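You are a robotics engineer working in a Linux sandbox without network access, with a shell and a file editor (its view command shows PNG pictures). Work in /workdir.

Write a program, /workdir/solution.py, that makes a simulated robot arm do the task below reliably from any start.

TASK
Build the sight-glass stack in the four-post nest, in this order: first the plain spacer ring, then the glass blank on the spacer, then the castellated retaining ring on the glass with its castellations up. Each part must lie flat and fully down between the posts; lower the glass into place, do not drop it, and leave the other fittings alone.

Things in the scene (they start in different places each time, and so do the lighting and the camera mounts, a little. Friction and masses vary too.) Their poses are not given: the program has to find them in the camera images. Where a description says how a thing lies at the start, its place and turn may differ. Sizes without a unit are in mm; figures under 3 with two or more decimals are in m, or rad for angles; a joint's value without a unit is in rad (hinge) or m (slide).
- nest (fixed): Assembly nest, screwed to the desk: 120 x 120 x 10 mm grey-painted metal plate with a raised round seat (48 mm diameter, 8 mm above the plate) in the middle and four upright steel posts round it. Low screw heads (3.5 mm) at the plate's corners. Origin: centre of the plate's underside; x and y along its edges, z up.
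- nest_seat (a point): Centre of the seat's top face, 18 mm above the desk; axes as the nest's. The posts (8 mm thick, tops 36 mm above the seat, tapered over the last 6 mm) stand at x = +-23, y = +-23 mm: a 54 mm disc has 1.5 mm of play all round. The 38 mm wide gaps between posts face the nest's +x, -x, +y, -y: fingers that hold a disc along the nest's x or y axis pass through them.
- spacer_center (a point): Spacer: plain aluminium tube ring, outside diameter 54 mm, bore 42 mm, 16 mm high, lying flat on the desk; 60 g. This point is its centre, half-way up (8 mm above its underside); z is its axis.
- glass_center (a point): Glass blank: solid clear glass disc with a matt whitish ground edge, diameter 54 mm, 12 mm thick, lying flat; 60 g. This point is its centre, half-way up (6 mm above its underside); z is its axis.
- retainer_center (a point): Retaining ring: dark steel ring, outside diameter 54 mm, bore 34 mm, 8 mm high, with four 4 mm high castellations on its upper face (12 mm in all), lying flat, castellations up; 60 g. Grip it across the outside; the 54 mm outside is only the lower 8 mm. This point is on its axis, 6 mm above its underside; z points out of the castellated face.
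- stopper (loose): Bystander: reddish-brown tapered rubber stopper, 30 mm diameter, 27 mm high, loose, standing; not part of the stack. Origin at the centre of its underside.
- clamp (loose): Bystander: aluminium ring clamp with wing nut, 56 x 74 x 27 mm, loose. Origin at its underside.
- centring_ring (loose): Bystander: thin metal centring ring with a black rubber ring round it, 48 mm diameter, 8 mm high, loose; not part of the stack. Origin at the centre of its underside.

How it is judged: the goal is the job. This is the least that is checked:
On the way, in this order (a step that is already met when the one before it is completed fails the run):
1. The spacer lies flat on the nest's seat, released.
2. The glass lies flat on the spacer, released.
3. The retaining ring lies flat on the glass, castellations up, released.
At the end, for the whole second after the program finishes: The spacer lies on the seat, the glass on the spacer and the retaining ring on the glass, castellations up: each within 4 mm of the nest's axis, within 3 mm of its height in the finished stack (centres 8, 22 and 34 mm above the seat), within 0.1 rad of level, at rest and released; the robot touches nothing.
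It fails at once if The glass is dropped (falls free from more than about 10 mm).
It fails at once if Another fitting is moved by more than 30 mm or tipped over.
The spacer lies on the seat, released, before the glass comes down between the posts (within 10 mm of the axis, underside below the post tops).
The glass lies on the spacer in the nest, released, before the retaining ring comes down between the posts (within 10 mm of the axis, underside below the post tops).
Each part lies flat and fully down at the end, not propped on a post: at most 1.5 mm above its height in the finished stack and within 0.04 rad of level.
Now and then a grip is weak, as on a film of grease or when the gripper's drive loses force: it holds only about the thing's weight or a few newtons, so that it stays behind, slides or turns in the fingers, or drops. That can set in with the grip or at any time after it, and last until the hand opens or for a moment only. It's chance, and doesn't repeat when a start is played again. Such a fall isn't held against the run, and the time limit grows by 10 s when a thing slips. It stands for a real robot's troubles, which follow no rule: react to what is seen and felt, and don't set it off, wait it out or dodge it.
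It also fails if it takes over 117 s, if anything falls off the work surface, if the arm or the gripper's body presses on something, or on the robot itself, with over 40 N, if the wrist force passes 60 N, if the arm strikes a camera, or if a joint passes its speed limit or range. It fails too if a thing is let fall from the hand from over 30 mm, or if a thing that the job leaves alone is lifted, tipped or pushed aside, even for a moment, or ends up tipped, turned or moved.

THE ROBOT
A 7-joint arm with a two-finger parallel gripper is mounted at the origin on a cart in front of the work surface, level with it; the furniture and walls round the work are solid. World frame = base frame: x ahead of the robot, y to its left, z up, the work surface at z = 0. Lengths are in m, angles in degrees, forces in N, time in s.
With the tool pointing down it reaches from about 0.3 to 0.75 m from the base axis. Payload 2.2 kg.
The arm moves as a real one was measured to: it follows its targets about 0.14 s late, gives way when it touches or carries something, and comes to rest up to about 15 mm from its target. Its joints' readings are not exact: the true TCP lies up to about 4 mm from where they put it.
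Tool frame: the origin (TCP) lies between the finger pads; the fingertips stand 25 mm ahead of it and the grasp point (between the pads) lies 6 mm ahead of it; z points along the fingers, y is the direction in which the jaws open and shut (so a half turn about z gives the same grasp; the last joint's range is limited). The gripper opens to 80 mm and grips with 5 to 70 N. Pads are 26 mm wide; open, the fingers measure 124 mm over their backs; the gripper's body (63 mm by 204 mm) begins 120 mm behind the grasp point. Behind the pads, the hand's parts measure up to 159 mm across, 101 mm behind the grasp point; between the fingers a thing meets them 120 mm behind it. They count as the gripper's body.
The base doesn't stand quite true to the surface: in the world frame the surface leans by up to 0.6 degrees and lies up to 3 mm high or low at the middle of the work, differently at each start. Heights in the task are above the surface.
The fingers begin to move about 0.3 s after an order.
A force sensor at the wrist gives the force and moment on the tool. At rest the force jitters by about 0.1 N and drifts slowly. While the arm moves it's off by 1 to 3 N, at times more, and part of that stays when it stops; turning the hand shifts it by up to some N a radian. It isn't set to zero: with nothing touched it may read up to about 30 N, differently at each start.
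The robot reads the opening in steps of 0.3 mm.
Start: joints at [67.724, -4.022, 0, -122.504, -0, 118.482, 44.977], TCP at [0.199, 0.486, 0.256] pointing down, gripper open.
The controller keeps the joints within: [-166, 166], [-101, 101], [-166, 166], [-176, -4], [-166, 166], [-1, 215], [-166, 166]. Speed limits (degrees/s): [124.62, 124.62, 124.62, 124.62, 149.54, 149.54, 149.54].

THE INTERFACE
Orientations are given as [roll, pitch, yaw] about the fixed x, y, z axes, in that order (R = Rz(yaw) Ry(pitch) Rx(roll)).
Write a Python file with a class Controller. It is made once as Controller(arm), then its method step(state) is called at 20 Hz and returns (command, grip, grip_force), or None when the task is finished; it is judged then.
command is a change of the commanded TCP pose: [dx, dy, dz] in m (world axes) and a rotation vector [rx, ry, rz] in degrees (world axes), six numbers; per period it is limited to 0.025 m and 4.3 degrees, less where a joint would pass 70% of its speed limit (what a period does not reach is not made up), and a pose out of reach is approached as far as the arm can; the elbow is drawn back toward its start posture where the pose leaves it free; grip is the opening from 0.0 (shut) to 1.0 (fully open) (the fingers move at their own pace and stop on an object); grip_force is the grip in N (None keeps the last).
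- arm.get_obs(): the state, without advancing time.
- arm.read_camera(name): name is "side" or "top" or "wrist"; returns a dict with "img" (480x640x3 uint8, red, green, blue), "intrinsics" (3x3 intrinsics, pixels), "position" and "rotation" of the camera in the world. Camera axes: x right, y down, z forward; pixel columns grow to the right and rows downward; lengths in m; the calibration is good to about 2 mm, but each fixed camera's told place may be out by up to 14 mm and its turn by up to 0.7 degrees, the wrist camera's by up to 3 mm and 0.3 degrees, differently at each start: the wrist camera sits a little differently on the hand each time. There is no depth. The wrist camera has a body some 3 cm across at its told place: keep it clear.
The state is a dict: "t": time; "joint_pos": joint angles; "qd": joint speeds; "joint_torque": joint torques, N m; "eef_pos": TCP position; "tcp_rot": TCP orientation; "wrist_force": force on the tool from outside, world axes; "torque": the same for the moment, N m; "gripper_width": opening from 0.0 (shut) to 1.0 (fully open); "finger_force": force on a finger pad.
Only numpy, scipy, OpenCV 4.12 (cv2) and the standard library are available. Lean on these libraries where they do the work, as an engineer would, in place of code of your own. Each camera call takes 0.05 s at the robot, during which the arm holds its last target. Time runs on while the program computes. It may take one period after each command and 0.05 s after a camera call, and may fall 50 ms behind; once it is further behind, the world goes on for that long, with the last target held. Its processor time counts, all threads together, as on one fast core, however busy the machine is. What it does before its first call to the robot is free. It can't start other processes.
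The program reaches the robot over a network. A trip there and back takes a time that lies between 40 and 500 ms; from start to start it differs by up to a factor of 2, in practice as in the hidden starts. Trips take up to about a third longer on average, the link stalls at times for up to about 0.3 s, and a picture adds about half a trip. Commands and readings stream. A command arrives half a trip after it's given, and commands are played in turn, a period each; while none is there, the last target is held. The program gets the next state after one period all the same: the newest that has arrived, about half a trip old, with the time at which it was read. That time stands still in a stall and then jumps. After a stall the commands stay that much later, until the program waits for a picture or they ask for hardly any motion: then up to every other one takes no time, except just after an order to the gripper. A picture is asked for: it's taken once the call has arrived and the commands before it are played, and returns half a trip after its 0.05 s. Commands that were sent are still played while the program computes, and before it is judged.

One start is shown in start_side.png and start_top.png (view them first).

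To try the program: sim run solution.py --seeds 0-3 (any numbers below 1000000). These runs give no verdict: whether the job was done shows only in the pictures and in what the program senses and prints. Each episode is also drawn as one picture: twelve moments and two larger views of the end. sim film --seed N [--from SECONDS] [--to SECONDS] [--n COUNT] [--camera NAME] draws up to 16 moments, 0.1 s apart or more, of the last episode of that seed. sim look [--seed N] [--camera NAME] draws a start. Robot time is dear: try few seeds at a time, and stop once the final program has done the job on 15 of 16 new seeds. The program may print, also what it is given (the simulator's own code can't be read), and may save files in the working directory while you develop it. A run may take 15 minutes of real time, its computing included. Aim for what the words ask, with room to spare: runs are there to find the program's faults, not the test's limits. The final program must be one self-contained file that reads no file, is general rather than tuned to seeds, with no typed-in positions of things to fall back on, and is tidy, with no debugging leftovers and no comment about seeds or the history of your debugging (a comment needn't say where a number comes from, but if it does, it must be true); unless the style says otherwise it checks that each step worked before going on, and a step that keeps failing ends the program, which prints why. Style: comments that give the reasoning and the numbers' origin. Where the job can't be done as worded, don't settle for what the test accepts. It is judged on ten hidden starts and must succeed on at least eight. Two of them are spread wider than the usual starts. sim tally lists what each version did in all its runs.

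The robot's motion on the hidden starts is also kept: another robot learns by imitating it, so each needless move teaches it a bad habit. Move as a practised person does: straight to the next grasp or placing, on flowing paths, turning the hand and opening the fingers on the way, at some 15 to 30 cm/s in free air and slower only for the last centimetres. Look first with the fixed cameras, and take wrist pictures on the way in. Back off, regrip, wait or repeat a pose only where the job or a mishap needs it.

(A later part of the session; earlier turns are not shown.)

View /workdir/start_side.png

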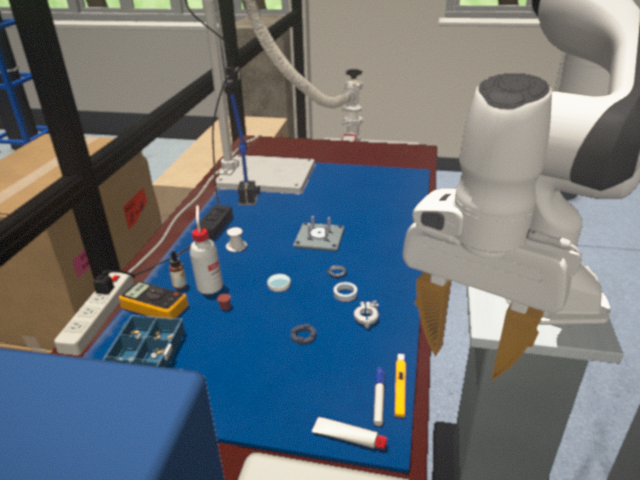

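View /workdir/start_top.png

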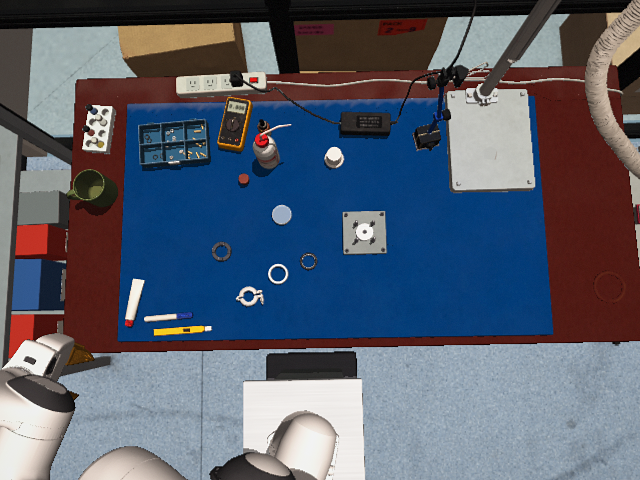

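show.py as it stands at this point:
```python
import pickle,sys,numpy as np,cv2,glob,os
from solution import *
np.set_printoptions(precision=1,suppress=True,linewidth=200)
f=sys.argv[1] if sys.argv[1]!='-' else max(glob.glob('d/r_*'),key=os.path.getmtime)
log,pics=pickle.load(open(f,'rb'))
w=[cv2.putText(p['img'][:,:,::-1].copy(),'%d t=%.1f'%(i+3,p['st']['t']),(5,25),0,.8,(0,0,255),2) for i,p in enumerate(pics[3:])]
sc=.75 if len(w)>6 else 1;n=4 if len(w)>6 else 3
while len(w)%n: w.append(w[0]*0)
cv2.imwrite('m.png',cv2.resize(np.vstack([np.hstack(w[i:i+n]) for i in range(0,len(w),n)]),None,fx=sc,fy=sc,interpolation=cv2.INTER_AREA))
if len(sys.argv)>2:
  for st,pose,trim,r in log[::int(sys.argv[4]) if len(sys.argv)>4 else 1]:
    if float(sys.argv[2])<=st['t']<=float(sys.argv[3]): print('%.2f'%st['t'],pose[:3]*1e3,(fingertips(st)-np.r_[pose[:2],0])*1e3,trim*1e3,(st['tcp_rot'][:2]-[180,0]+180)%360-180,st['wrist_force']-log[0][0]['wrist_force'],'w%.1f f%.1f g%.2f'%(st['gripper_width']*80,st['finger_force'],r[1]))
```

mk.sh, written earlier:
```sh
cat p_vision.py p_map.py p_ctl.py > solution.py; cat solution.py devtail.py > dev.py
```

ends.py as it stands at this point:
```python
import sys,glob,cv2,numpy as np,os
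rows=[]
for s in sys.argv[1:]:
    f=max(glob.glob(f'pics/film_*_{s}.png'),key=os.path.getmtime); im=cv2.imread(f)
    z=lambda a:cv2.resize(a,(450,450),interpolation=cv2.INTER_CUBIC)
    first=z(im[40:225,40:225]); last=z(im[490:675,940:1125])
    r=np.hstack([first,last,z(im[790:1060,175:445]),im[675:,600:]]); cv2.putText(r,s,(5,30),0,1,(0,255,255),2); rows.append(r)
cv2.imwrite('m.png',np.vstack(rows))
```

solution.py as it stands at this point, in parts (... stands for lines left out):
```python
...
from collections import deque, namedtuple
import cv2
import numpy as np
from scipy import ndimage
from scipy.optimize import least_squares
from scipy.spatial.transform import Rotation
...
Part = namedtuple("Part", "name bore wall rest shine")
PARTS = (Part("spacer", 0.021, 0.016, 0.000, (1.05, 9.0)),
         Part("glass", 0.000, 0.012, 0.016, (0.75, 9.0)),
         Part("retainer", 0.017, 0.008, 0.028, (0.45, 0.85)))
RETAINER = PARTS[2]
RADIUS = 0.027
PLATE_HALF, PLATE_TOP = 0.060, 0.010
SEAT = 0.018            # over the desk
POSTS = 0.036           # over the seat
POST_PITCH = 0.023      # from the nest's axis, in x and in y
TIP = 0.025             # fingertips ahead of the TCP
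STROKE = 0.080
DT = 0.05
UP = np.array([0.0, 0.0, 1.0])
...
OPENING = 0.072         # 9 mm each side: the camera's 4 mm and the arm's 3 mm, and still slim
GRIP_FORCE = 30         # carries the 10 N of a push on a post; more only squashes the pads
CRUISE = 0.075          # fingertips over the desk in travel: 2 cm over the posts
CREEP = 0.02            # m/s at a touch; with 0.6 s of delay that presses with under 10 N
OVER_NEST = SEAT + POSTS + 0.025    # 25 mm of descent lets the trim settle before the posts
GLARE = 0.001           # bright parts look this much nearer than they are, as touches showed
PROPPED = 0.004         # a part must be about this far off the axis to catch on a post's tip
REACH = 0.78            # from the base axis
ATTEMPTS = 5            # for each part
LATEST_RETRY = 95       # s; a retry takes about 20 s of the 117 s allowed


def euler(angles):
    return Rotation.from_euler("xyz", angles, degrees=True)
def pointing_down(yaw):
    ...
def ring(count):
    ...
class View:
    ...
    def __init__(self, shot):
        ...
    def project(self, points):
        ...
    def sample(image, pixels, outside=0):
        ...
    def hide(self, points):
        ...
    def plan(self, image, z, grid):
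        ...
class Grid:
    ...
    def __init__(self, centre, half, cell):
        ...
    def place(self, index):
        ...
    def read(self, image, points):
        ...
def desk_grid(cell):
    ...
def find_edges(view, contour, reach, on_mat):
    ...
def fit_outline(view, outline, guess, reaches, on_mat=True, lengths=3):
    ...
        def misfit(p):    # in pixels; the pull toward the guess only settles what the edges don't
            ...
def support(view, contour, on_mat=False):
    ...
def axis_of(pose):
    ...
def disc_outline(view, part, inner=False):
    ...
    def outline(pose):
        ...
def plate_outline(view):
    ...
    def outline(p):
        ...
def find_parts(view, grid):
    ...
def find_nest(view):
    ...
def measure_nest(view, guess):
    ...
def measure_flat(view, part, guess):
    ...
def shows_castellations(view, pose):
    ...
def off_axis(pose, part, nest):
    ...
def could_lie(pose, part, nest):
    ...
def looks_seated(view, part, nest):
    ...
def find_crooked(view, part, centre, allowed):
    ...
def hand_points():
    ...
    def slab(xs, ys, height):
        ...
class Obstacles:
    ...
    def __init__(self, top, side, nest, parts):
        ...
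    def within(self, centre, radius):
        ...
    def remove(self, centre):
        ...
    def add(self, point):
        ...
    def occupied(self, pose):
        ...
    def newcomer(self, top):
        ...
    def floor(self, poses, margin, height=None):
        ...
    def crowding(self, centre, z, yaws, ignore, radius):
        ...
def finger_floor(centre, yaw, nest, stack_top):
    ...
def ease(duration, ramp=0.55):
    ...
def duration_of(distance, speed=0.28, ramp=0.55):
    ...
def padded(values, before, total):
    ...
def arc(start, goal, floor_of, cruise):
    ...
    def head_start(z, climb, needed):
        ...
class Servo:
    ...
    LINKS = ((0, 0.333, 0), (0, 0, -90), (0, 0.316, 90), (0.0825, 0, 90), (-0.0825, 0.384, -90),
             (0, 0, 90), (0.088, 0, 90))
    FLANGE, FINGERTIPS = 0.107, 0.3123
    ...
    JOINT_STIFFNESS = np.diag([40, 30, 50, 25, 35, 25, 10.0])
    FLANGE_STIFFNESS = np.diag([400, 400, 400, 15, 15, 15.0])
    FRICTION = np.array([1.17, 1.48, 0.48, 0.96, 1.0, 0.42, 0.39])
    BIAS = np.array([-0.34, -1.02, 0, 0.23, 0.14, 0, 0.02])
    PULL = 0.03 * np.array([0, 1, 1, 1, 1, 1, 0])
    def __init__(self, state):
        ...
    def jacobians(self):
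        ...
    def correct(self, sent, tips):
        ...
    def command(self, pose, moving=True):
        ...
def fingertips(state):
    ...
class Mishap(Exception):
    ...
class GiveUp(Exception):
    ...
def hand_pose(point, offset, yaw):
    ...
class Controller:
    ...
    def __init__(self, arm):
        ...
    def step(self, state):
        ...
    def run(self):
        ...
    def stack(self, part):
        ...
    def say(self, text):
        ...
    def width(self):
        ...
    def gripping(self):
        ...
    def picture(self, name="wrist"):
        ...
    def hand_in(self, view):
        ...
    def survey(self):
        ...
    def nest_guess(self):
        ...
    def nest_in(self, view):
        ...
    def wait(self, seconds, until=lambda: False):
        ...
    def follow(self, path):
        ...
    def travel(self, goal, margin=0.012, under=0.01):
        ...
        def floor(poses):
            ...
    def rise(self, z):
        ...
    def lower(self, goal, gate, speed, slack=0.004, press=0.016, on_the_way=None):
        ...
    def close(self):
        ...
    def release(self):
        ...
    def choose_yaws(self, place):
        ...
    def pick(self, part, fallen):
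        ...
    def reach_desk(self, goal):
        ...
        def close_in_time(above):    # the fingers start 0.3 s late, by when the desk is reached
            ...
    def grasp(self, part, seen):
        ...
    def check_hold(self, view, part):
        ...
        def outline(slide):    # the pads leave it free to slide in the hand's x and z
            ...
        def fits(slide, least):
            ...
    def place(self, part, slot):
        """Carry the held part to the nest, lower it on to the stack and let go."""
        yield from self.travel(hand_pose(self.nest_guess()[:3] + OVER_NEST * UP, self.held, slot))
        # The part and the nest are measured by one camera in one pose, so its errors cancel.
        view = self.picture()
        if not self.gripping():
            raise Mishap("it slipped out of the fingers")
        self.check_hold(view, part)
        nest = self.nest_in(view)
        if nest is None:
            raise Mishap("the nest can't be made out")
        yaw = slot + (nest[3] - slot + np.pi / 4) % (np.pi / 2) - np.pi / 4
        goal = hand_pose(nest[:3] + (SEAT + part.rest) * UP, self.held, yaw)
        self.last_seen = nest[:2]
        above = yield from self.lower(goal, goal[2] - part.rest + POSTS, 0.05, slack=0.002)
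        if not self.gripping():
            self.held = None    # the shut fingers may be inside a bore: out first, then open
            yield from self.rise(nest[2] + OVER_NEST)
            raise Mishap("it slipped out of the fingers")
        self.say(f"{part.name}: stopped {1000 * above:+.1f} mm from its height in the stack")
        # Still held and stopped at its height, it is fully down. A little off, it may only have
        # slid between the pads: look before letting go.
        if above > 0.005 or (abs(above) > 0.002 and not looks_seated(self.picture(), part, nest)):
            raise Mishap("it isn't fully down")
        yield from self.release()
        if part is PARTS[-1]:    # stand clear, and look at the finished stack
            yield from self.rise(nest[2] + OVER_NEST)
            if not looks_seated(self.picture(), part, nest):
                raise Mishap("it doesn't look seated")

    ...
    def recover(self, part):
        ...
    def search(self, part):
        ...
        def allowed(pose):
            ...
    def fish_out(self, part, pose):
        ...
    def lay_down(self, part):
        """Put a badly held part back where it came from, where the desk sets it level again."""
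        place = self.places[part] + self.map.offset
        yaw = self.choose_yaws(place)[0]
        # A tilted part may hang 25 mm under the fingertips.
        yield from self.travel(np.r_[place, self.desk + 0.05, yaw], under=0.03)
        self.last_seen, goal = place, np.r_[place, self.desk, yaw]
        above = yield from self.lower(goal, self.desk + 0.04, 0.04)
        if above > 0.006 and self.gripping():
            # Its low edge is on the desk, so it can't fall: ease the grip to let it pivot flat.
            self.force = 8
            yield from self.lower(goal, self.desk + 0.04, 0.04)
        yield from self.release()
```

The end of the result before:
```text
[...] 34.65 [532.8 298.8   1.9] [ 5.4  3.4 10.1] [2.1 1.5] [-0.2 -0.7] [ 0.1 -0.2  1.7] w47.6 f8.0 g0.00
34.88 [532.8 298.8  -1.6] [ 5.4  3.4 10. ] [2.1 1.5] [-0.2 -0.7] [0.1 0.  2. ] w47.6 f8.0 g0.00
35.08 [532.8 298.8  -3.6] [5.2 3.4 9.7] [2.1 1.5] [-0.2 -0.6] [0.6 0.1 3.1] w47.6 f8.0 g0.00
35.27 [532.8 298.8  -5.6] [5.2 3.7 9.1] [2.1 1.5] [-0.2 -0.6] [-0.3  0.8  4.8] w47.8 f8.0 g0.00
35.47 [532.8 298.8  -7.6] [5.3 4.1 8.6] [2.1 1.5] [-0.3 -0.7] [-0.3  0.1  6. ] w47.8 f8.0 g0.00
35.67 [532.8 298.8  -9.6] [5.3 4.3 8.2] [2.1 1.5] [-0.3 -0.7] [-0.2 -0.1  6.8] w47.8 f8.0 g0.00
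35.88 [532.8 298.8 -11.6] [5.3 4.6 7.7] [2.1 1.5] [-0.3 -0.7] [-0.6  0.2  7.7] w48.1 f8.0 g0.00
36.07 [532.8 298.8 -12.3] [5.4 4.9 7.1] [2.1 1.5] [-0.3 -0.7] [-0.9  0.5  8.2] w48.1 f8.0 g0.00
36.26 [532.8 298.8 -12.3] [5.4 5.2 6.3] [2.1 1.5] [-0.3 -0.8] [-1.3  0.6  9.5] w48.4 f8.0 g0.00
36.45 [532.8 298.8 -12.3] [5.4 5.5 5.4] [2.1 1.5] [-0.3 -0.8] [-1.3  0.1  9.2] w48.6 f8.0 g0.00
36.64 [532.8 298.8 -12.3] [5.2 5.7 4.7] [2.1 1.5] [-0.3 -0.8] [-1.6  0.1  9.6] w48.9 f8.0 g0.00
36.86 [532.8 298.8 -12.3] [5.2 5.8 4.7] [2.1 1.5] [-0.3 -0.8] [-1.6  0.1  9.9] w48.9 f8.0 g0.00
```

```bash
cd /workdir && python3 show.py - 41.5 50 4 | cut -c1-130; echo; python3 show.py - 52 63.2 6| cut -c1-130; sim tally | tail -1
```

View /workdir/m.png

```text
42.19 [539.5 304.5  16.3] [ 3.  -0.3  3.7] [0.1 0.1] [-0.1 -0.4] [-0.3 -0.9  1.9] w48.6 f30.3 g0.00
42.38 [537.2 294.4  50.3] [5.4 9.7 3.7] [0.1 0. ] [-0.1 -0.4] [-0.1 -1.1  1.7] w48.6 f30.3 g0.00
42.61 [528.3 257.4  75.8] [13.9 46.6  4.4] [0. 0.] [-0.  -0.3] [ 0.8  0.6 -1.1] w48.6 f30.0 g0.00
42.83 [515.8 204.9  78.9] [24.  96.4 22. ] [0. 0.] [0.3 0.2] [-0.6  0.6 -3.1] w48.6 f30.0 g0.00
42.93 [503.2 151.8  78.9] [ 37.6 144.   41.5] [0. 0.] [0.3 0.2] [ 0.1  0.4 -0.4] w48.6 f30.0 g0.00
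43.21 [490.5  98.6  78.9] [ 44.1 145.7  79. ] [0. 0.] [-0.  -0.1] [ 1.1 -0.6  1. ] w48.6 f30.0 g0.00
43.41 [477.8  45.5  78.9] [ 43.7 139.9  79. ] [0. 0.] [0.1 0. ] [-1.5 -0.1 -0.5] w48.6 f30.0 g0.00
43.54 [465.2  -7.7  78.9] [ 46.4 155.2  76.5] [0. 0.] [0.1 0.2] [-0.1  0.1 -0.4] w48.6 f30.0 g0.00
43.83 [452.5 -60.8  78.9] [ 38.9 132.5  76.2] [0. 0.] [0.1 0.2] [ 0.1 -0.4  0.1] w48.6 f30.0 g0.00
44.02 [ 439.8 -114.    78.9] [ 37.2 132.1  77.1] [0. 0.] [0.1 0.1] [ 0.8 -1.2 -0.4] w48.6 f30.0 g0.00
44.20 [ 428.5 -161.8   78.9] [ 35.9 133.4  77.5] [0. 0.] [0.1 0. ] [1.4 0.6 0.3] w48.6 f30.0 g0.00
44.42 [ 423.  -184.8   78.9] [ 25.8 100.3  78. ] [0. 0.] [ 0.  -0.1] [ 0.4 -0.8 -0.5] w48.6 f30.0 g0.00
44.62 [ 422.4 -187.1   78.2] [12.8 52.8 78.2] [0. 0.] [ 0.  -0.1] [-0.6 -0.8 -1. ] w48.6 f30.0 g0.00
45.36 [ 422.  -187.7   69.4] [-2.2  0.9 78.5] [0. 0.] [0.1 0.1] [ 0.3  0.3 -0.6] w45.5 f30.0 g0.00
45.58 [ 421.9 -187.9   59.4] [-2.   1.2 78.5] [0. 0.] [0.2 0.1] [ 0.3 -0.  -0.4] w45.5 f30.0 g0.00
45.78 [ 421.9 -187.9   49.4] [-0.5  1.6 75. ] [ 0.2 -0.2] [-0.  -0.1] [0.9 0.6 0.4] w45.5 f30.0 g0.00
45.98 [ 421.9 -187.9   41. ] [-1.2  1.4 64.3] [ 0.7 -1. ] [-0.1 -0.1] [ 0.  -0.6 -1.3] w45.5 f30.0 g0.00
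46.15 [ 421.9 -187.9   36.3] [-1.6  1.2 55. ] [ 1.3 -1.2] [-0.  -0.1] [0. 0. 0.] w45.5 f30.0 g0.00
46.38 [ 421.9 -187.9   32.3] [-1.3  0.4 44.6] [ 1.3 -1.2] [ 0. -0.] [ 0.1  0.6 -1.1] w45.5 f30.0 g0.00
46.58 [ 421.9 -187.9   28.8] [-0.1 -0.3 40.9] [ 1.3 -1.2] [-0.2 -0. ] [-0.2  0.2  2.3] w45.7 f30.0 g0.00
46.77 [ 421.9 -187.9   26.8] [ 0.9 -0.6 40.8] [ 1.3 -1.2] [-0.4 -0.2] [-0.6  0.2  5.2] w45.7 f30.0 g0.00
46.98 [ 421.9 -187.9   24.8] [ 1.  -0.7 40.6] [ 1.3 -1.2] [-0.4 -0.2] [-1.9  0.7  7.6] w46.0 f30.0 g0.00
47.17 [ 421.9 -187.9   22.8] [ 1.1 -0.8 40.6] [ 1.3 -1.2] [-0.4 -0.3] [-2.7  0.7  9.2] w46.0 f30.0 g0.00
47.35 [ 421.9 -187.9   44.1] [ 1.2 -0.8 40.5] [ 0.9 -0.9] [-0.4 -0.4] [-3.   1.  10.5] w46.0 f30.0 g0.00
47.58 [ 421.9 -187.9   67.5] [ 1.3 -0.9 40.4] [ 0.6 -0.6] [-0.4 -0.4] [-4.   0.9 12.4] w46.0 f30.0 g0.00
47.78 [ 421.9 -187.9   86.6] [ 1.3 -1.1 40.9] [ 0.4 -0.4] [-0.4 -0.5] [-1.  -0.5  2.7] w45.7 f30.0 g0.00
47.92 [ 424.3 -177.8   87.7] [ -3.2 -10.1  42.6] [ 0.3 -0.2] [ 0.  -0.3] [-0.9 -0.2 -1.3] w45.5 f30.0 g0.00
48.18 [ 433.  -140.6   87.7] [-10.4 -47.1  71.7] [ 0.2 -0.2] [0.4 0. ] [ 0.5 -2.   0.5] w45.5 f30.0 g0.00
48.38 [445.4 -87.9  87.7] [-21.1 -98.4  89.8] [ 0.1 -0.1] [-0.1 -0.2] [ 0.6 -0.8  0.8] w45.5 f30.0 g0.00
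48.57 [458.  -34.6  87.7] [ -30.7 -134.    89.9] [ 0.1 -0.1] [ 0.1 -0.2] [-0.3 -1.6  0.4] w45.5 f30.0 g0.00
48.77 [470.5  18.8  87.7] [ -32.4 -141.4   86.5] [ 0. -0.] [ 0.2 -0.2] [-0.2 -0.  -1.3] w45.5 f30.0 g0.00
48.98 [483.1  72.1  87.7] [ -32.6 -136.2   86.3] [ 0. -0.] [ 0.1 -0.1] [-0.2  1.1 -0. ] w45.5 f30.0 g0.00
49.17 [495.6 125.4  87.7] [ -35.3 -140.8   88. ] [ 0. -0.] [-0.2 -0.2] [ 1.2 -1.3  0.2] w45.5 f30.0 g0.00
49.37 [508.2 178.8  87.7] [ -37.6 -141.5   89.2] [ 0. -0.] [-0.  -0.2] [1.  0.1 0.7] w45.5 f30.0 g0.00
49.57 [520.7 232.1  87.7] [ -38.9 -142.5   89.8] [ 0. -0.] [-0.  -0.2] [ 1.1 -0.4 -1.1] w45.5 f30.0 g0.00
49.75 [532.  280.1  87.7] [ -39.4 -143.    89.9] [ 0. -0.] [-0.1 -0. ] [ 0.4 -0.6 -0.8] w45.5 f30.0 g0.00
49.98 [537.5 303.2  79.2] [ -31.5 -107.3   90. ] [ 0. -0.] [-0.1 -0. ] [-2.2 -0.8  0.9] w45.5 f30.0 g0.00

52.28 [538.  305.5  -2.4] [ 1.9  1.3 10.8] [2.3 1.5] [ 0.1 -0.1] [-0.3 -0.3  3.1] w45.7 f30.0 g0.00
52.58 [538.  305.5  -5.4] [ 2.9  1.8 10.6] [2.3 1.5] [-0.  -0.3] [-1.  -0.5  6.3] w45.7 f30.0 g0.00
52.86 [538.  305.5  -8.4] [ 3.6  2.2 10.5] [2.3 1.5] [-0.1 -0.4] [-0.9 -0.6  7.8] w46.0 f30.0 g0.00
53.17 [538.  305.5 -11.4] [ 4.1  2.4 10.4] [2.3 1.5] [-0.2 -0.5] [-1.2 -0.9  9.5] w46.0 f30.0 g0.00
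53.45 [538.  305.5 -12.3] [ 4.6  2.7 10.3] [2.3 1.5] [-0.2 -0.5] [-1.5 -1.1 10.7] w46.0 f30.0 g0.00
53.77 [538.  305.5  10.3] [ 5.2  3.  10.2] [2.3 1.5] [-0.3 -0.6] [-1.5 -1.4 12.4] w46.0 f30.0 g0.00
54.08 [538.  305.5   7.2] [ 6.1  3.6 10.8] [2.3 1.5] [-0.3 -0.8] [ 0.1 -0.4  3.4] w50.0 f8.0 g0.00
54.36 [538.  305.5   1.2] [ 6.3  3.7 10.9] [2.3 1.5] [-0.3 -0.8] [ 0.1 -0.1  2.2] w50.0 f8.0 g0.00
54.64 [538.  305.5  -2.8] [ 6.3  3.7 10.8] [2.3 1.5] [-0.3 -0.8] [0.3 0.1 2.7] w50.0 f8.0 g0.00
54.96 [538.  305.5  -5.8] [ 6.2  3.7 10.6] [2.3 1.5] [-0.3 -0.8] [0.6 0.1 5.6] w50.0 f8.0 g0.00
55.28 [538.  305.5  -8.8] [ 6.2  3.7 10.4] [2.3 1.5] [-0.3 -0.8] [ 0.2 -0.3  7.7] w50.0 f8.0 g0.00
55.57 [538.  305.5 -11.8] [ 6.2  3.7 10.2] [2.3 1.5] [-0.3 -0.8] [-0.4 -0.5  9.2] w50.0 f8.0 g0.00
55.87 [538.  305.5 -12.3] [ 6.2  3.7 10.1] [2.3 1.5] [-0.3 -0.8] [-0.6 -0.8 11.1] w50.0 f8.0 g0.00
56.14 [538.  305.5 -12.3] [6.2 3.7 9.9] [2.3 1.5] [-0.3 -0.8] [-1.4 -1.1 12.6] w50.2 f8.0 g0.00
56.47 [538.  305.5 -12.3] [6.2 3.7 9.9] [2.3 1.5] [-0.3 -0.8] [-1.3 -1.1 12.6] w50.2 f8.0 g0.00
56.77 [538.  305.5   9.9] [6.2 3.7 9.9] [2.3 1.5] [-0.3 -0.8] [-1.6 -1.  13.1] w50.2 f8.0 g0.90
57.07 [538.  305.5   9.9] [ 6.9  4.1 10.5] [2.3 1.5] [-0.4 -0.8] [-0.6  0.2  5.6] w50.0 f8.0 g0.90
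57.31 [538.  305.5  13.2] [ 7.4  4.4 10.9] [1.7 1.1] [-0.3 -0.9] [ 0.2 -0.3  1.8] w50.0 f8.0 g0.90
57.65 [538.  305.5  57.5] [6.5 3.7 9.1] [0.9 0.6] [-0.2 -0.7] [ 0.  -0.1 -0. ] w71.4 f0.0 g0.90
57.93 [538.  305.5  78.7] [ 3.8  1.4 11.9] [0.5 0.3] [ 0.  -0.1] [-0.   0.8 -1.3] w71.9 f0.0 g0.90
58.27 [538.  305.5  59.9] [ 1.7 -0.3 63.1] [0.3 0.2] [0.1 0.1] [-0.   0.  -0.1] w71.9 f0.0 g0.90
59.06 [538.6 305.8  49.4] [-2.  -1.1 46.5] [0.2 0.1] [0.3 0. ] [ 0.  -0.  -0.7] w71.9 f0.0 g0.90
59.38 [544.8 309.3  34.9] [-7.9 -4.4 46.5] [0.2 0.1] [ 0.3 -0. ] [0.2 0.  0.1] w71.9 f0.0 g0.90
59.65 [544.8 309.3  15.5] [-5.9 -3.1 45.1] [0.2 0.1] [ 0.2 -0.1] [-0.2 -0.5 -0.2] w71.9 f0.0 g0.90
59.97 [544.8 309.3   7.1] [-1.5 -0.4 27.1] [0.2 0.1] [ 0.2 -0.2] [-1.3  1.1 -0.7] w71.9 f0.0 g0.90
60.26 [544.8 309.3   1.1] [-1.4 -0.3  9.5] [0.2 0.1] [ 0.3 -0.1] [ 0.4 -0.3 -0.3] w71.9 f0.0 g0.00
60.60 [544.8 309.3  -2.4] [-0.7  0.1  5.1] [0.2 0.1] [ 0.3 -0.1] [0.7 0.1 0.2] w71.9 f0.0 g0.00
60.90 [544.8 309.3   3.6] [-0.2  0.2  3.7] [0.2 0.1] [ 0.2 -0.2] [ 0.6 -0.8  2.5] w69.3 f1.4 g0.00
61.67 [544.8 309.3  10.6] [ 3.  -0.1  3.8] [0.1 0.1] [-0.1 -0.5] [0.2 0.  1.4] w51.3 f8.0 g0.00
62.02 [540.7 292.3  59.1] [ 6.9 18.   4. ] [0.1 0. ] [-0.1 -0.5] [ 0.2 -0.1  1.1] w52.3 f3.8 g0.00
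62.30 [523.3 222.   79.2] [22.  85.1 20.2] [0. 0.] [0.2 0.2] [ 0.1  0.2 -0.1] w42.3 f0.0 g0.00
62.60 [513.8 183.7  79.4] [31.2 90.2 72.7] [0. 0.] [-0.1 -0.2] [0.2 1.3 0.3] w0.5 f0.0 g1.00
62.92 [517.  203.   99.3] [ 9.1 -9.7 80.9] [0. 0.] [ 0. -0.] [ 0.7 -1.5 -0.9] w0.5 f0.0 g1.00
The program as it stands hasn't run.
```

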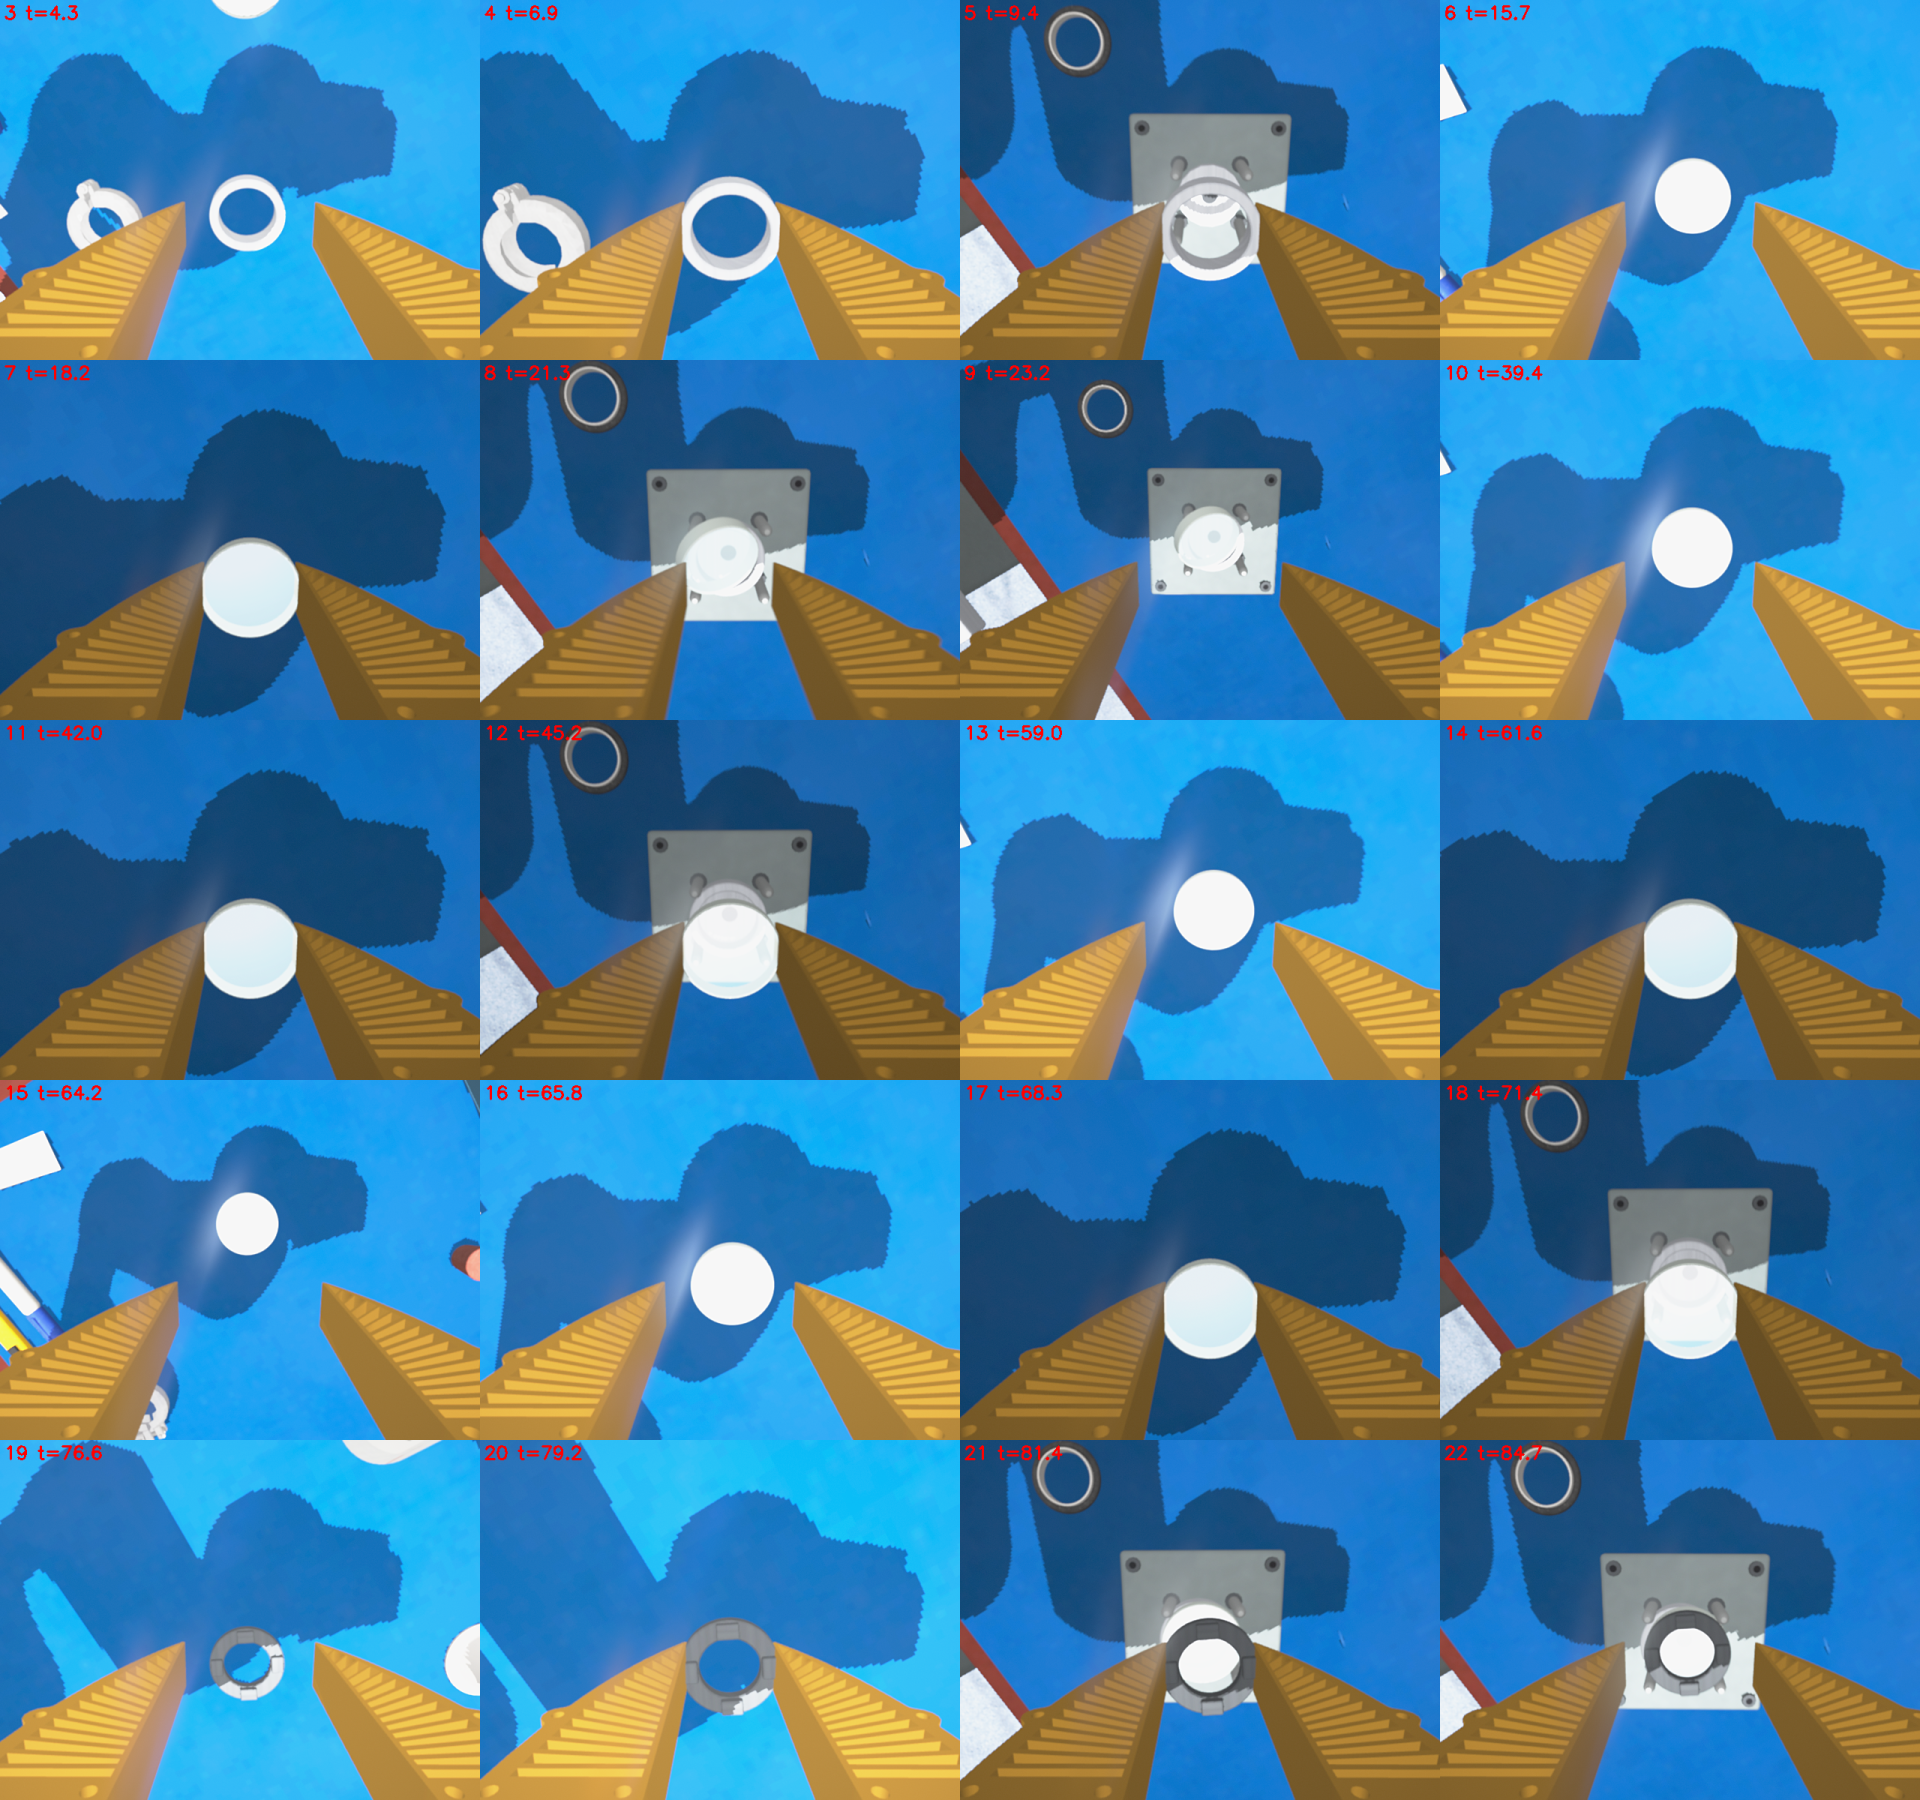

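```bash
cd /workdir && python3 - <<'E'
import pickle
log,_=pickle.load(open('d/r_33291_224236.pkl','rb'))
print([(round(s['t'],2),round(s['finger_force'],1),r[2]) for s,_,_,r in log if 61<s['t']<62.2])
s=open('p_ctl.py').read()
a='''        # Still held and stopped at its height, it is fully down. A little off, it may only have
        # slid between the pads: look before letting go.
        if above > 0.005 or (abs(above) > 0.002 and not looks_seated(self.picture(), part, nest)):
'''
assert a in s
s=s.replace(a,'''        # Still held and stopped at its height, it is fully down. If a slide between the pads could
        # explain a difference, look before letting go.
        if (above > part.wall - LEAST_HOLD
                or (abs(above) > 0.002 and not looks_seated(self.picture(), part, nest))):
''')
a='''        if above > 0.006 and self.gripping():
            # Its low edge is on the desk, so it can't fall: ease the grip to let it pivot flat.
'''
assert a in s
s=s.replace(a,'''        if above > part.wall - LEAST_HOLD and self.gripping():    # more than a slide: it is tilted
            # Its low edge is on the desk, so it can't fall: ease the grip to let it pivot flat.
''')
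open('p_ctl.py','w').write(s)
s=open('p_vision.py').read()
a="REACH = 0.78 "
s=s.replace(a,"LEAST_HOLD = 0.003      # a part that is still held has about this much of its wall in the pads\n"+a)
open('p_vision.py','w').write(s)
E
sh mk.sh; awk 'length>100' solution.py; md5sum solution.py; sim run solution.py --seeds 200-205 | grep -v "is seated\|gripped$"
```

```text
[(61.04, 2.2, 30), (61.61, 30.2, 30), (61.62, 30.2, 30), (61.67, 8.0, 30), (61.73, 4.3, 30), (61.81, 3.8, 30), (61.86, 3.8, 30), (61.91, 3.8, 30), (61.96, 3.8, 30), (62.02, 3.8, 30), (62.07, 3.6, 30), (62.12, 3.6, 30), (62.17, 3.8, 30)]
0fc03d1cc3fa726e269b61d4e0f06321  solution.py
seed 200: ran (34.62 s, 0.12 s of it while the program computed)
  peaks (forces smoothed over 0.04 s; joint_speed as a share of its limit): {'wrist_N': 6.73, 'joint_speed': 0.24}
  printed:
     11.3 s  spacer: stopped -0.0 mm from its height in the stack
     21.0 s  glass: stopped -0.0 mm from its height in the stack
     31.5 s  retainer: stopped -0.2 mm from its height in the stack
     33.2 s  done: the stack is built
seed 201: ran (34.79 s, 0.11 s of it while the program computed)
  peaks (forces smoothed over 0.04 s; joint_speed as a share of its limit): {'wrist_N': 7.39, 'joint_speed': 0.35}
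  printed:
     11.5 s  spacer: stopped +0.1 mm from its height in the stack
     22.4 s  glass: stopped +0.0 mm from its height in the stack
     31.8 s  retainer: stopped +0.4 mm from its height in the stack
     33.3 s  done: the stack is built
seed 202: ran (39.69 s, 0.06 s of it while the program computed)
  peaks (forces smoothed over 0.04 s; joint_speed as a share of its limit): {'wrist_N': 10.92, 'joint_speed': 0.31}
  printed:
     13.6 s  spacer: stopped -0.1 mm from its height in the stack
     25.0 s  glass: stopped +0.1 mm from its height in the stack
     36.5 s  retainer: stopped -0.1 mm from its height in the stack
     38.2 s  done: the stack is built
seed 203: ran (36.27 s, 0.1 s of it while the program computed)
  peaks (forces smoothed over 0.04 s; joint_speed as a share of its limit): {'wrist_N': 8.55, 'joint_speed': 0.27}
  printed:
     12.3 s  spacer: stopped -0.2 mm from its height in the stack
     23.7 s  glass: stopped -0.4 mm from its height in the stack
     33.3 s  retainer: stopped -0.5 mm from its height in the stack
     34.8 s  done: the stack is built
seed 204: ran (36.1 s, 0.09 s of it while the program computed)
  peaks (forces smoothed over 0.04 s; joint_speed as a share of its limit): {'wrist_N': 8.57, 'joint_speed': 0.38}
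  printed:
     11.9 s  spacer: stopped -0.1 mm from its height in the stack
     23.2 s  glass: stopped -0.1 mm from its height in the stack
     33.1 s  retainer: stopped +0.1 mm from its height in the stack
     34.6 s  done: the stack is built
seed 205: ran (36.67 s, 0.12 s of it while the program computed)
  peaks (forces smoothed over 0.04 s; joint_speed as a share of its limit): {'wrist_N': 13.69, 'joint_speed': 0.38}
  printed:
     11.7 s  spacer: stopped +0.1 mm from its height in the stack
     24.3 s  glass: stopped +0.0 mm from its height in the stack
     33.6 s  retainer: stopped +0.1 mm from its height in the stack
     35.2 s  done: the stack is built
seed 200 drawn, picture: /workdir/pics/film_54_200.png
seed 201 drawn, picture: /workdir/pics/film_54_201.png
seed 202 drawn, picture: /workdir/pics/film_54_202.png
seed 203 drawn, picture: /workdir/pics/film_54_203.png
seed 204 drawn, picture: /workdir/pics/film_54_204.png
seed 205 drawn, picture: /workdir/pics/film_54_205.png
6 run
```

```bash
cd /workdir && sim run solution.py --seeds 206-210 | grep -v "is seated\|gripped$\|drawn"
```

```text
seed 206: ran (35.06 s, 0.42 s of it while the program computed)
  peaks (forces smoothed over 0.04 s; joint_speed as a share of its limit): {'wrist_N': 7.27, 'joint_speed': 0.34}
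  printed:
     10.8 s  spacer: stopped +0.9 mm from its height in the stack
     21.3 s  glass: stopped +0.7 mm from its height in the stack
     31.9 s  retainer: stopped +0.3 mm from its height in the stack
     33.4 s  done: the stack is built
seed 207: ran (34.46 s, 0.38 s of it while the program computed)
  peaks (forces smoothed over 0.04 s; joint_speed as a share of its limit): {'wrist_N': 10.21, 'joint_speed': 0.39}
  printed:
     11.2 s  spacer: stopped +0.9 mm from its height in the stack
     22.4 s  glass: stopped +0.9 mm from its height in the stack
     31.3 s  retainer: stopped +1.1 mm from its height in the stack
     32.8 s  done: the stack is built
seed 208: ran (34.8 s, 0.12 s of it while the program computed)
  peaks (forces smoothed over 0.04 s; joint_speed as a share of its limit): {'wrist_N': 7.4, 'joint_speed': 0.44}
  printed:
     11.6 s  spacer: stopped -0.5 mm from its height in the stack
     17.2 s  glass: the grip feels weak; gripping again
     22.6 s  glass: stopped -0.2 mm from its height in the stack
     31.8 s  retainer: stopped -0.7 mm from its height in the stack
     33.4 s  done: the stack is built
seed 209: ran (32.44 s, 0.11 s of it while the program computed)
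  peaks (forces smoothed over 0.04 s; joint_speed as a share of its limit): {'wrist_N': 7.43, 'joint_speed': 0.43}
  printed:
     10.6 s  spacer: stopped -0.1 mm from its height in the stack
     19.4 s  glass: stopped -0.1 mm from its height in the stack
     29.6 s  retainer: stopped -0.1 mm from its height in the stack
     31.1 s  done: the stack is built
seed 210: ran (33.31 s, 0.1 s of it while the program computed)
  peaks (forces smoothed over 0.04 s; joint_speed as a share of its limit): {'wrist_N': 8.82, 'joint_speed': 0.38}
  printed:
     11.3 s  spacer: stopped -0.5 mm from its height in the stack
     20.0 s  glass: stopped -0.5 mm from its height in the stack
     30.3 s  retainer: stopped -0.8 mm from its height in the stack
     31.9 s  done: the stack is built
5 run
```

```bash
cd /workdir && sim run solution.py --seeds 211-215 | grep -v "is seated\|gripped$\|drawn"; python3 - <<'E'
import glob,cv2,numpy as np,os
t=[]
for s in range(200,216):
    im=cv2.imread(max(glob.glob(f'pics/film_*_{s}.png'),key=os.path.getmtime))
    t.append(cv2.putText(cv2.resize(im[790:1060,175:445],(420,420),interpolation=cv2.INTER_CUBIC),str(s),(5,30),0,1,(0,255,255),2))
cv2.imwrite('m.png',np.vstack([np.hstack(t[i:i+4]) for i in range(0,16,4)]))
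E
sim tally | tail -4 | cut -c1-220; md5sum solution.py
```

View /workdir/m.png

```text
seed 211: ran (41.15 s, 0.09 s of it while the program computed)
  peaks (forces smoothed over 0.04 s; joint_speed as a share of its limit): {'wrist_N': 9.43, 'joint_speed': 0.38}
  printed:
     12.7 s  spacer: stopped -1.3 mm from its height in the stack
     25.6 s  glass: stopped -1.3 mm from its height in the stack
     38.0 s  retainer: stopped -0.0 mm from its height in the stack
     39.7 s  done: the stack is built
seed 212: ran (38.08 s, 0.17 s of it while the program computed)
  peaks (forces smoothed over 0.04 s; joint_speed as a share of its limit): {'wrist_N': 10.59, 'joint_speed': 0.27}
  printed:
     12.3 s  spacer: stopped +0.5 mm from its height in the stack
     24.8 s  glass: stopped +0.2 mm from its height in the stack
     35.0 s  retainer: stopped +0.5 mm from its height in the stack
     36.6 s  done: the stack is built
seed 213: ran (30.67 s, 0.1 s of it while the program computed)
  peaks (forces smoothed over 0.04 s; joint_speed as a share of its limit): {'wrist_N': 5.6, 'joint_speed': 0.29}
  printed:
     11.1 s  spacer: stopped +0.4 mm from its height in the stack
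     19.3 s  glass: stopped +0.2 mm from its height in the stack
     27.8 s  retainer: stopped +0.3 mm from its height in the stack
     29.3 s  done: the stack is built
seed 214: ran (36.47 s, 0.37 s of it while the program computed)
  peaks (forces smoothed over 0.04 s; joint_speed as a share of its limit): {'wrist_N': 8.64, 'joint_speed': 0.31}
  printed:
     11.4 s  spacer: stopped +0.1 mm from its height in the stack
     22.6 s  glass: stopped +0.1 mm from its height in the stack
     33.2 s  retainer: stopped +0.2 mm from its height in the stack
     34.8 s  done: the stack is built
seed 215: ran (38.06 s, 0.12 s of it while the program computed)
  peaks (forces smoothed over 0.04 s; joint_speed as a share of its limit): {'wrist_N': 12.34, 'joint_speed': 0.49}
  printed:
     12.6 s  spacer: stopped +1.0 mm from its height in the stack
     23.7 s  glass: stopped +1.3 mm from its height in the stack
     34.9 s  retainer: stopped +1.0 mm from its height in the stack
     36.6 s  done: the stack is built
5 run
version 13, dev.py: 2 runs, on seeds 104,106; peak wrist force 10 N, highest fall 22 mm, largest shift of a thing to be left alone 0 mm
version 14, solution.py: 17 runs, on seeds 106,110-125; peak wrist force 12 N, highest fall 0 mm, largest shift of a thing to be left alone 0 mm
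version 15, dev_drop.py: 1 runs, on seeds 19; peak wrist force 14 N, highest fall 15 mm, largest shift of a thing to be left alone 0 mm
version 16, solution.py as it stands: 16 runs, on seeds 200-215; peak wrist force 14 N, highest fall 0 mm, largest shift of a thing to be left alone 0 mm
0fc03d1cc3fa726e269b61d4e0f06321  solution.py
```

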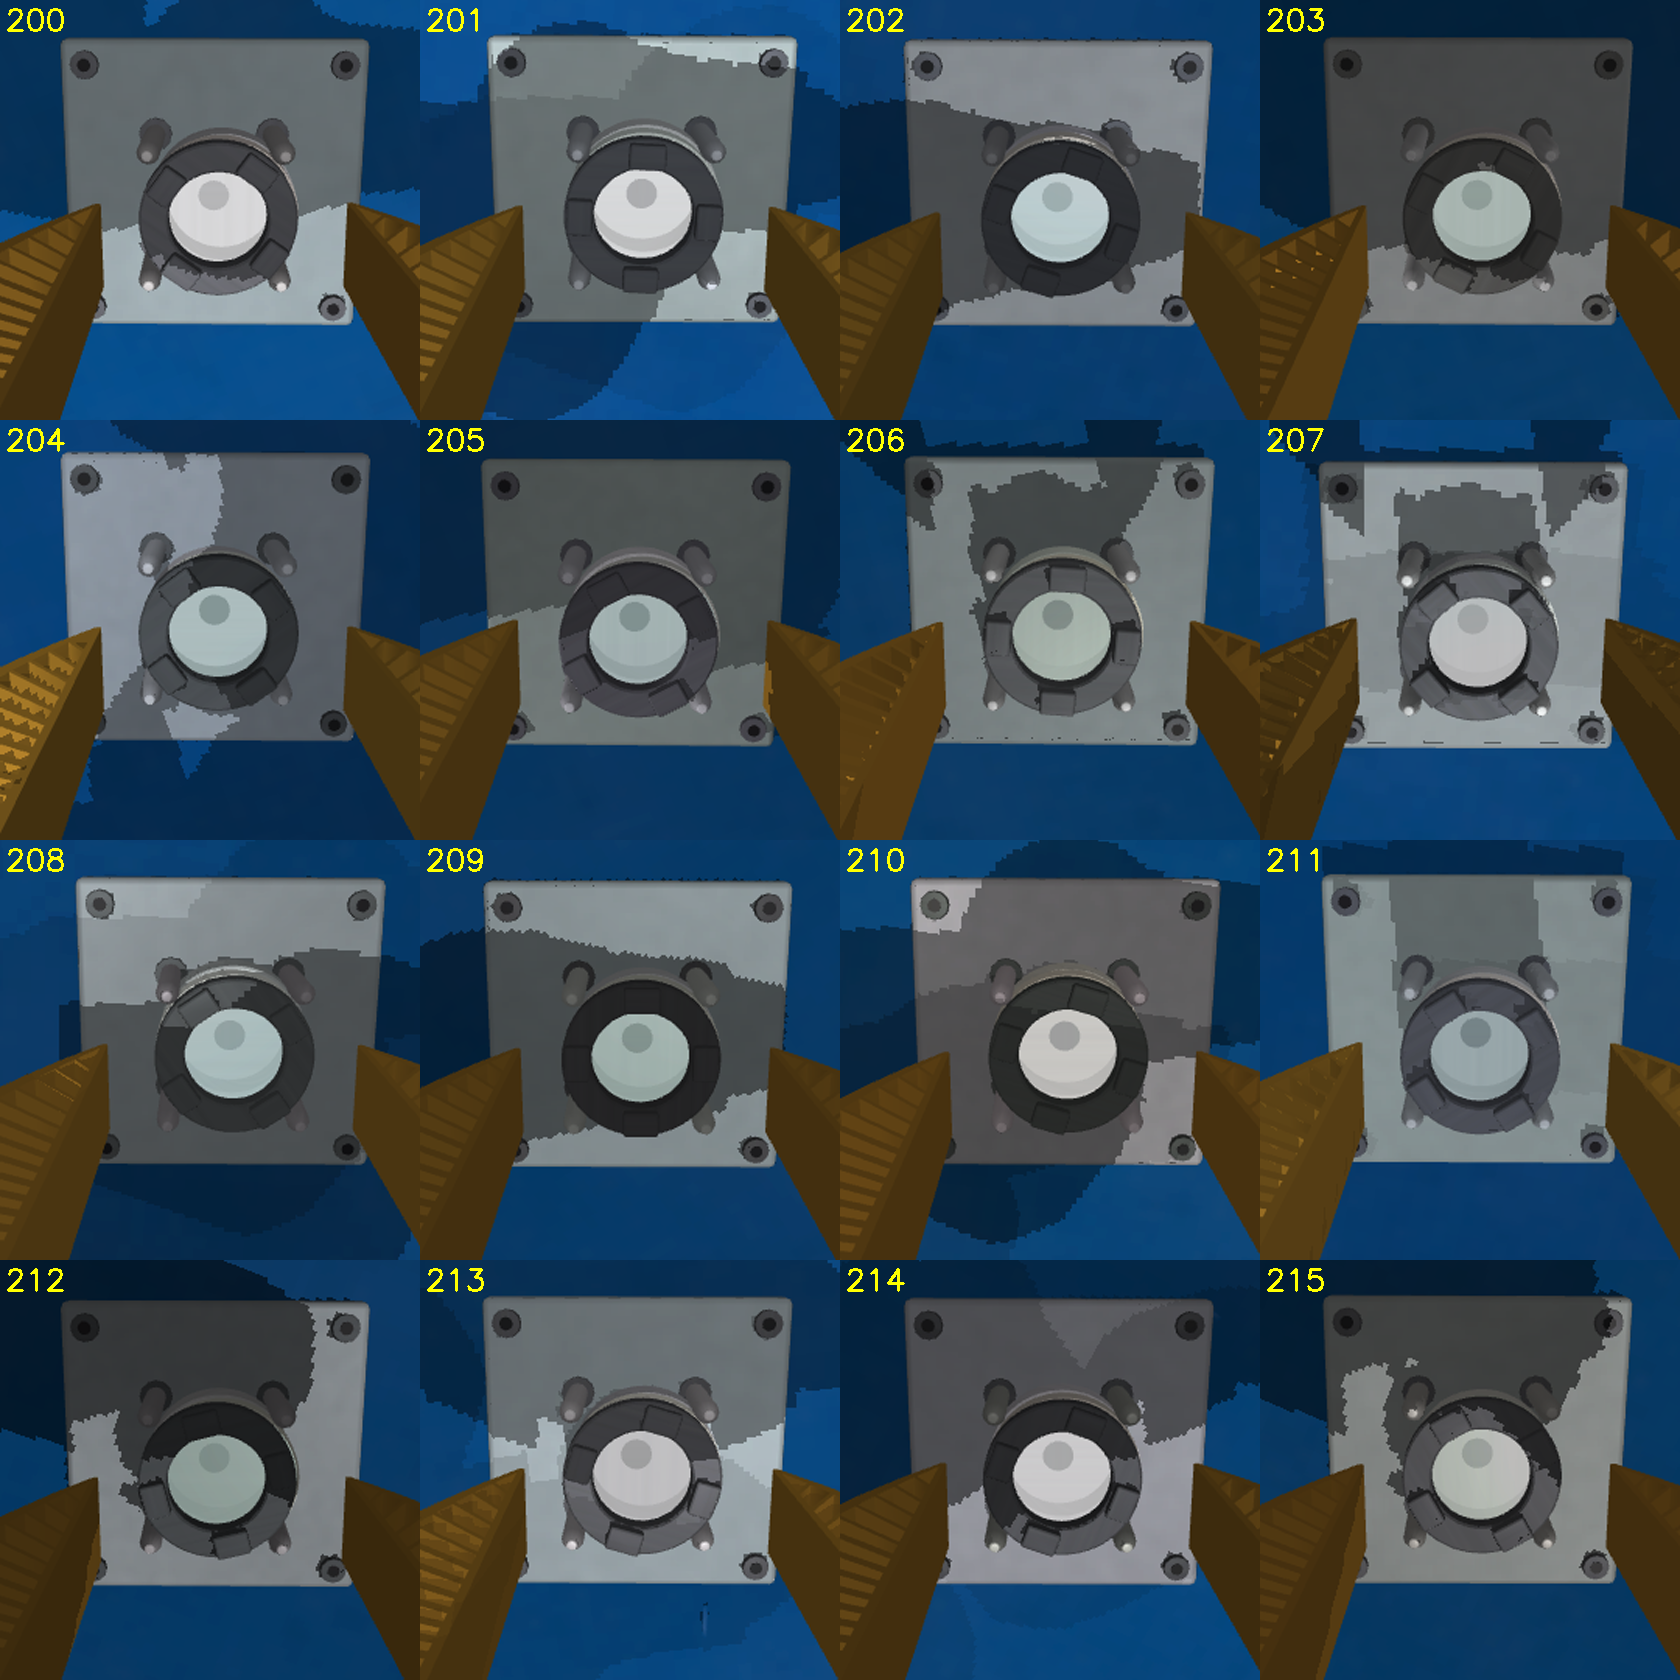

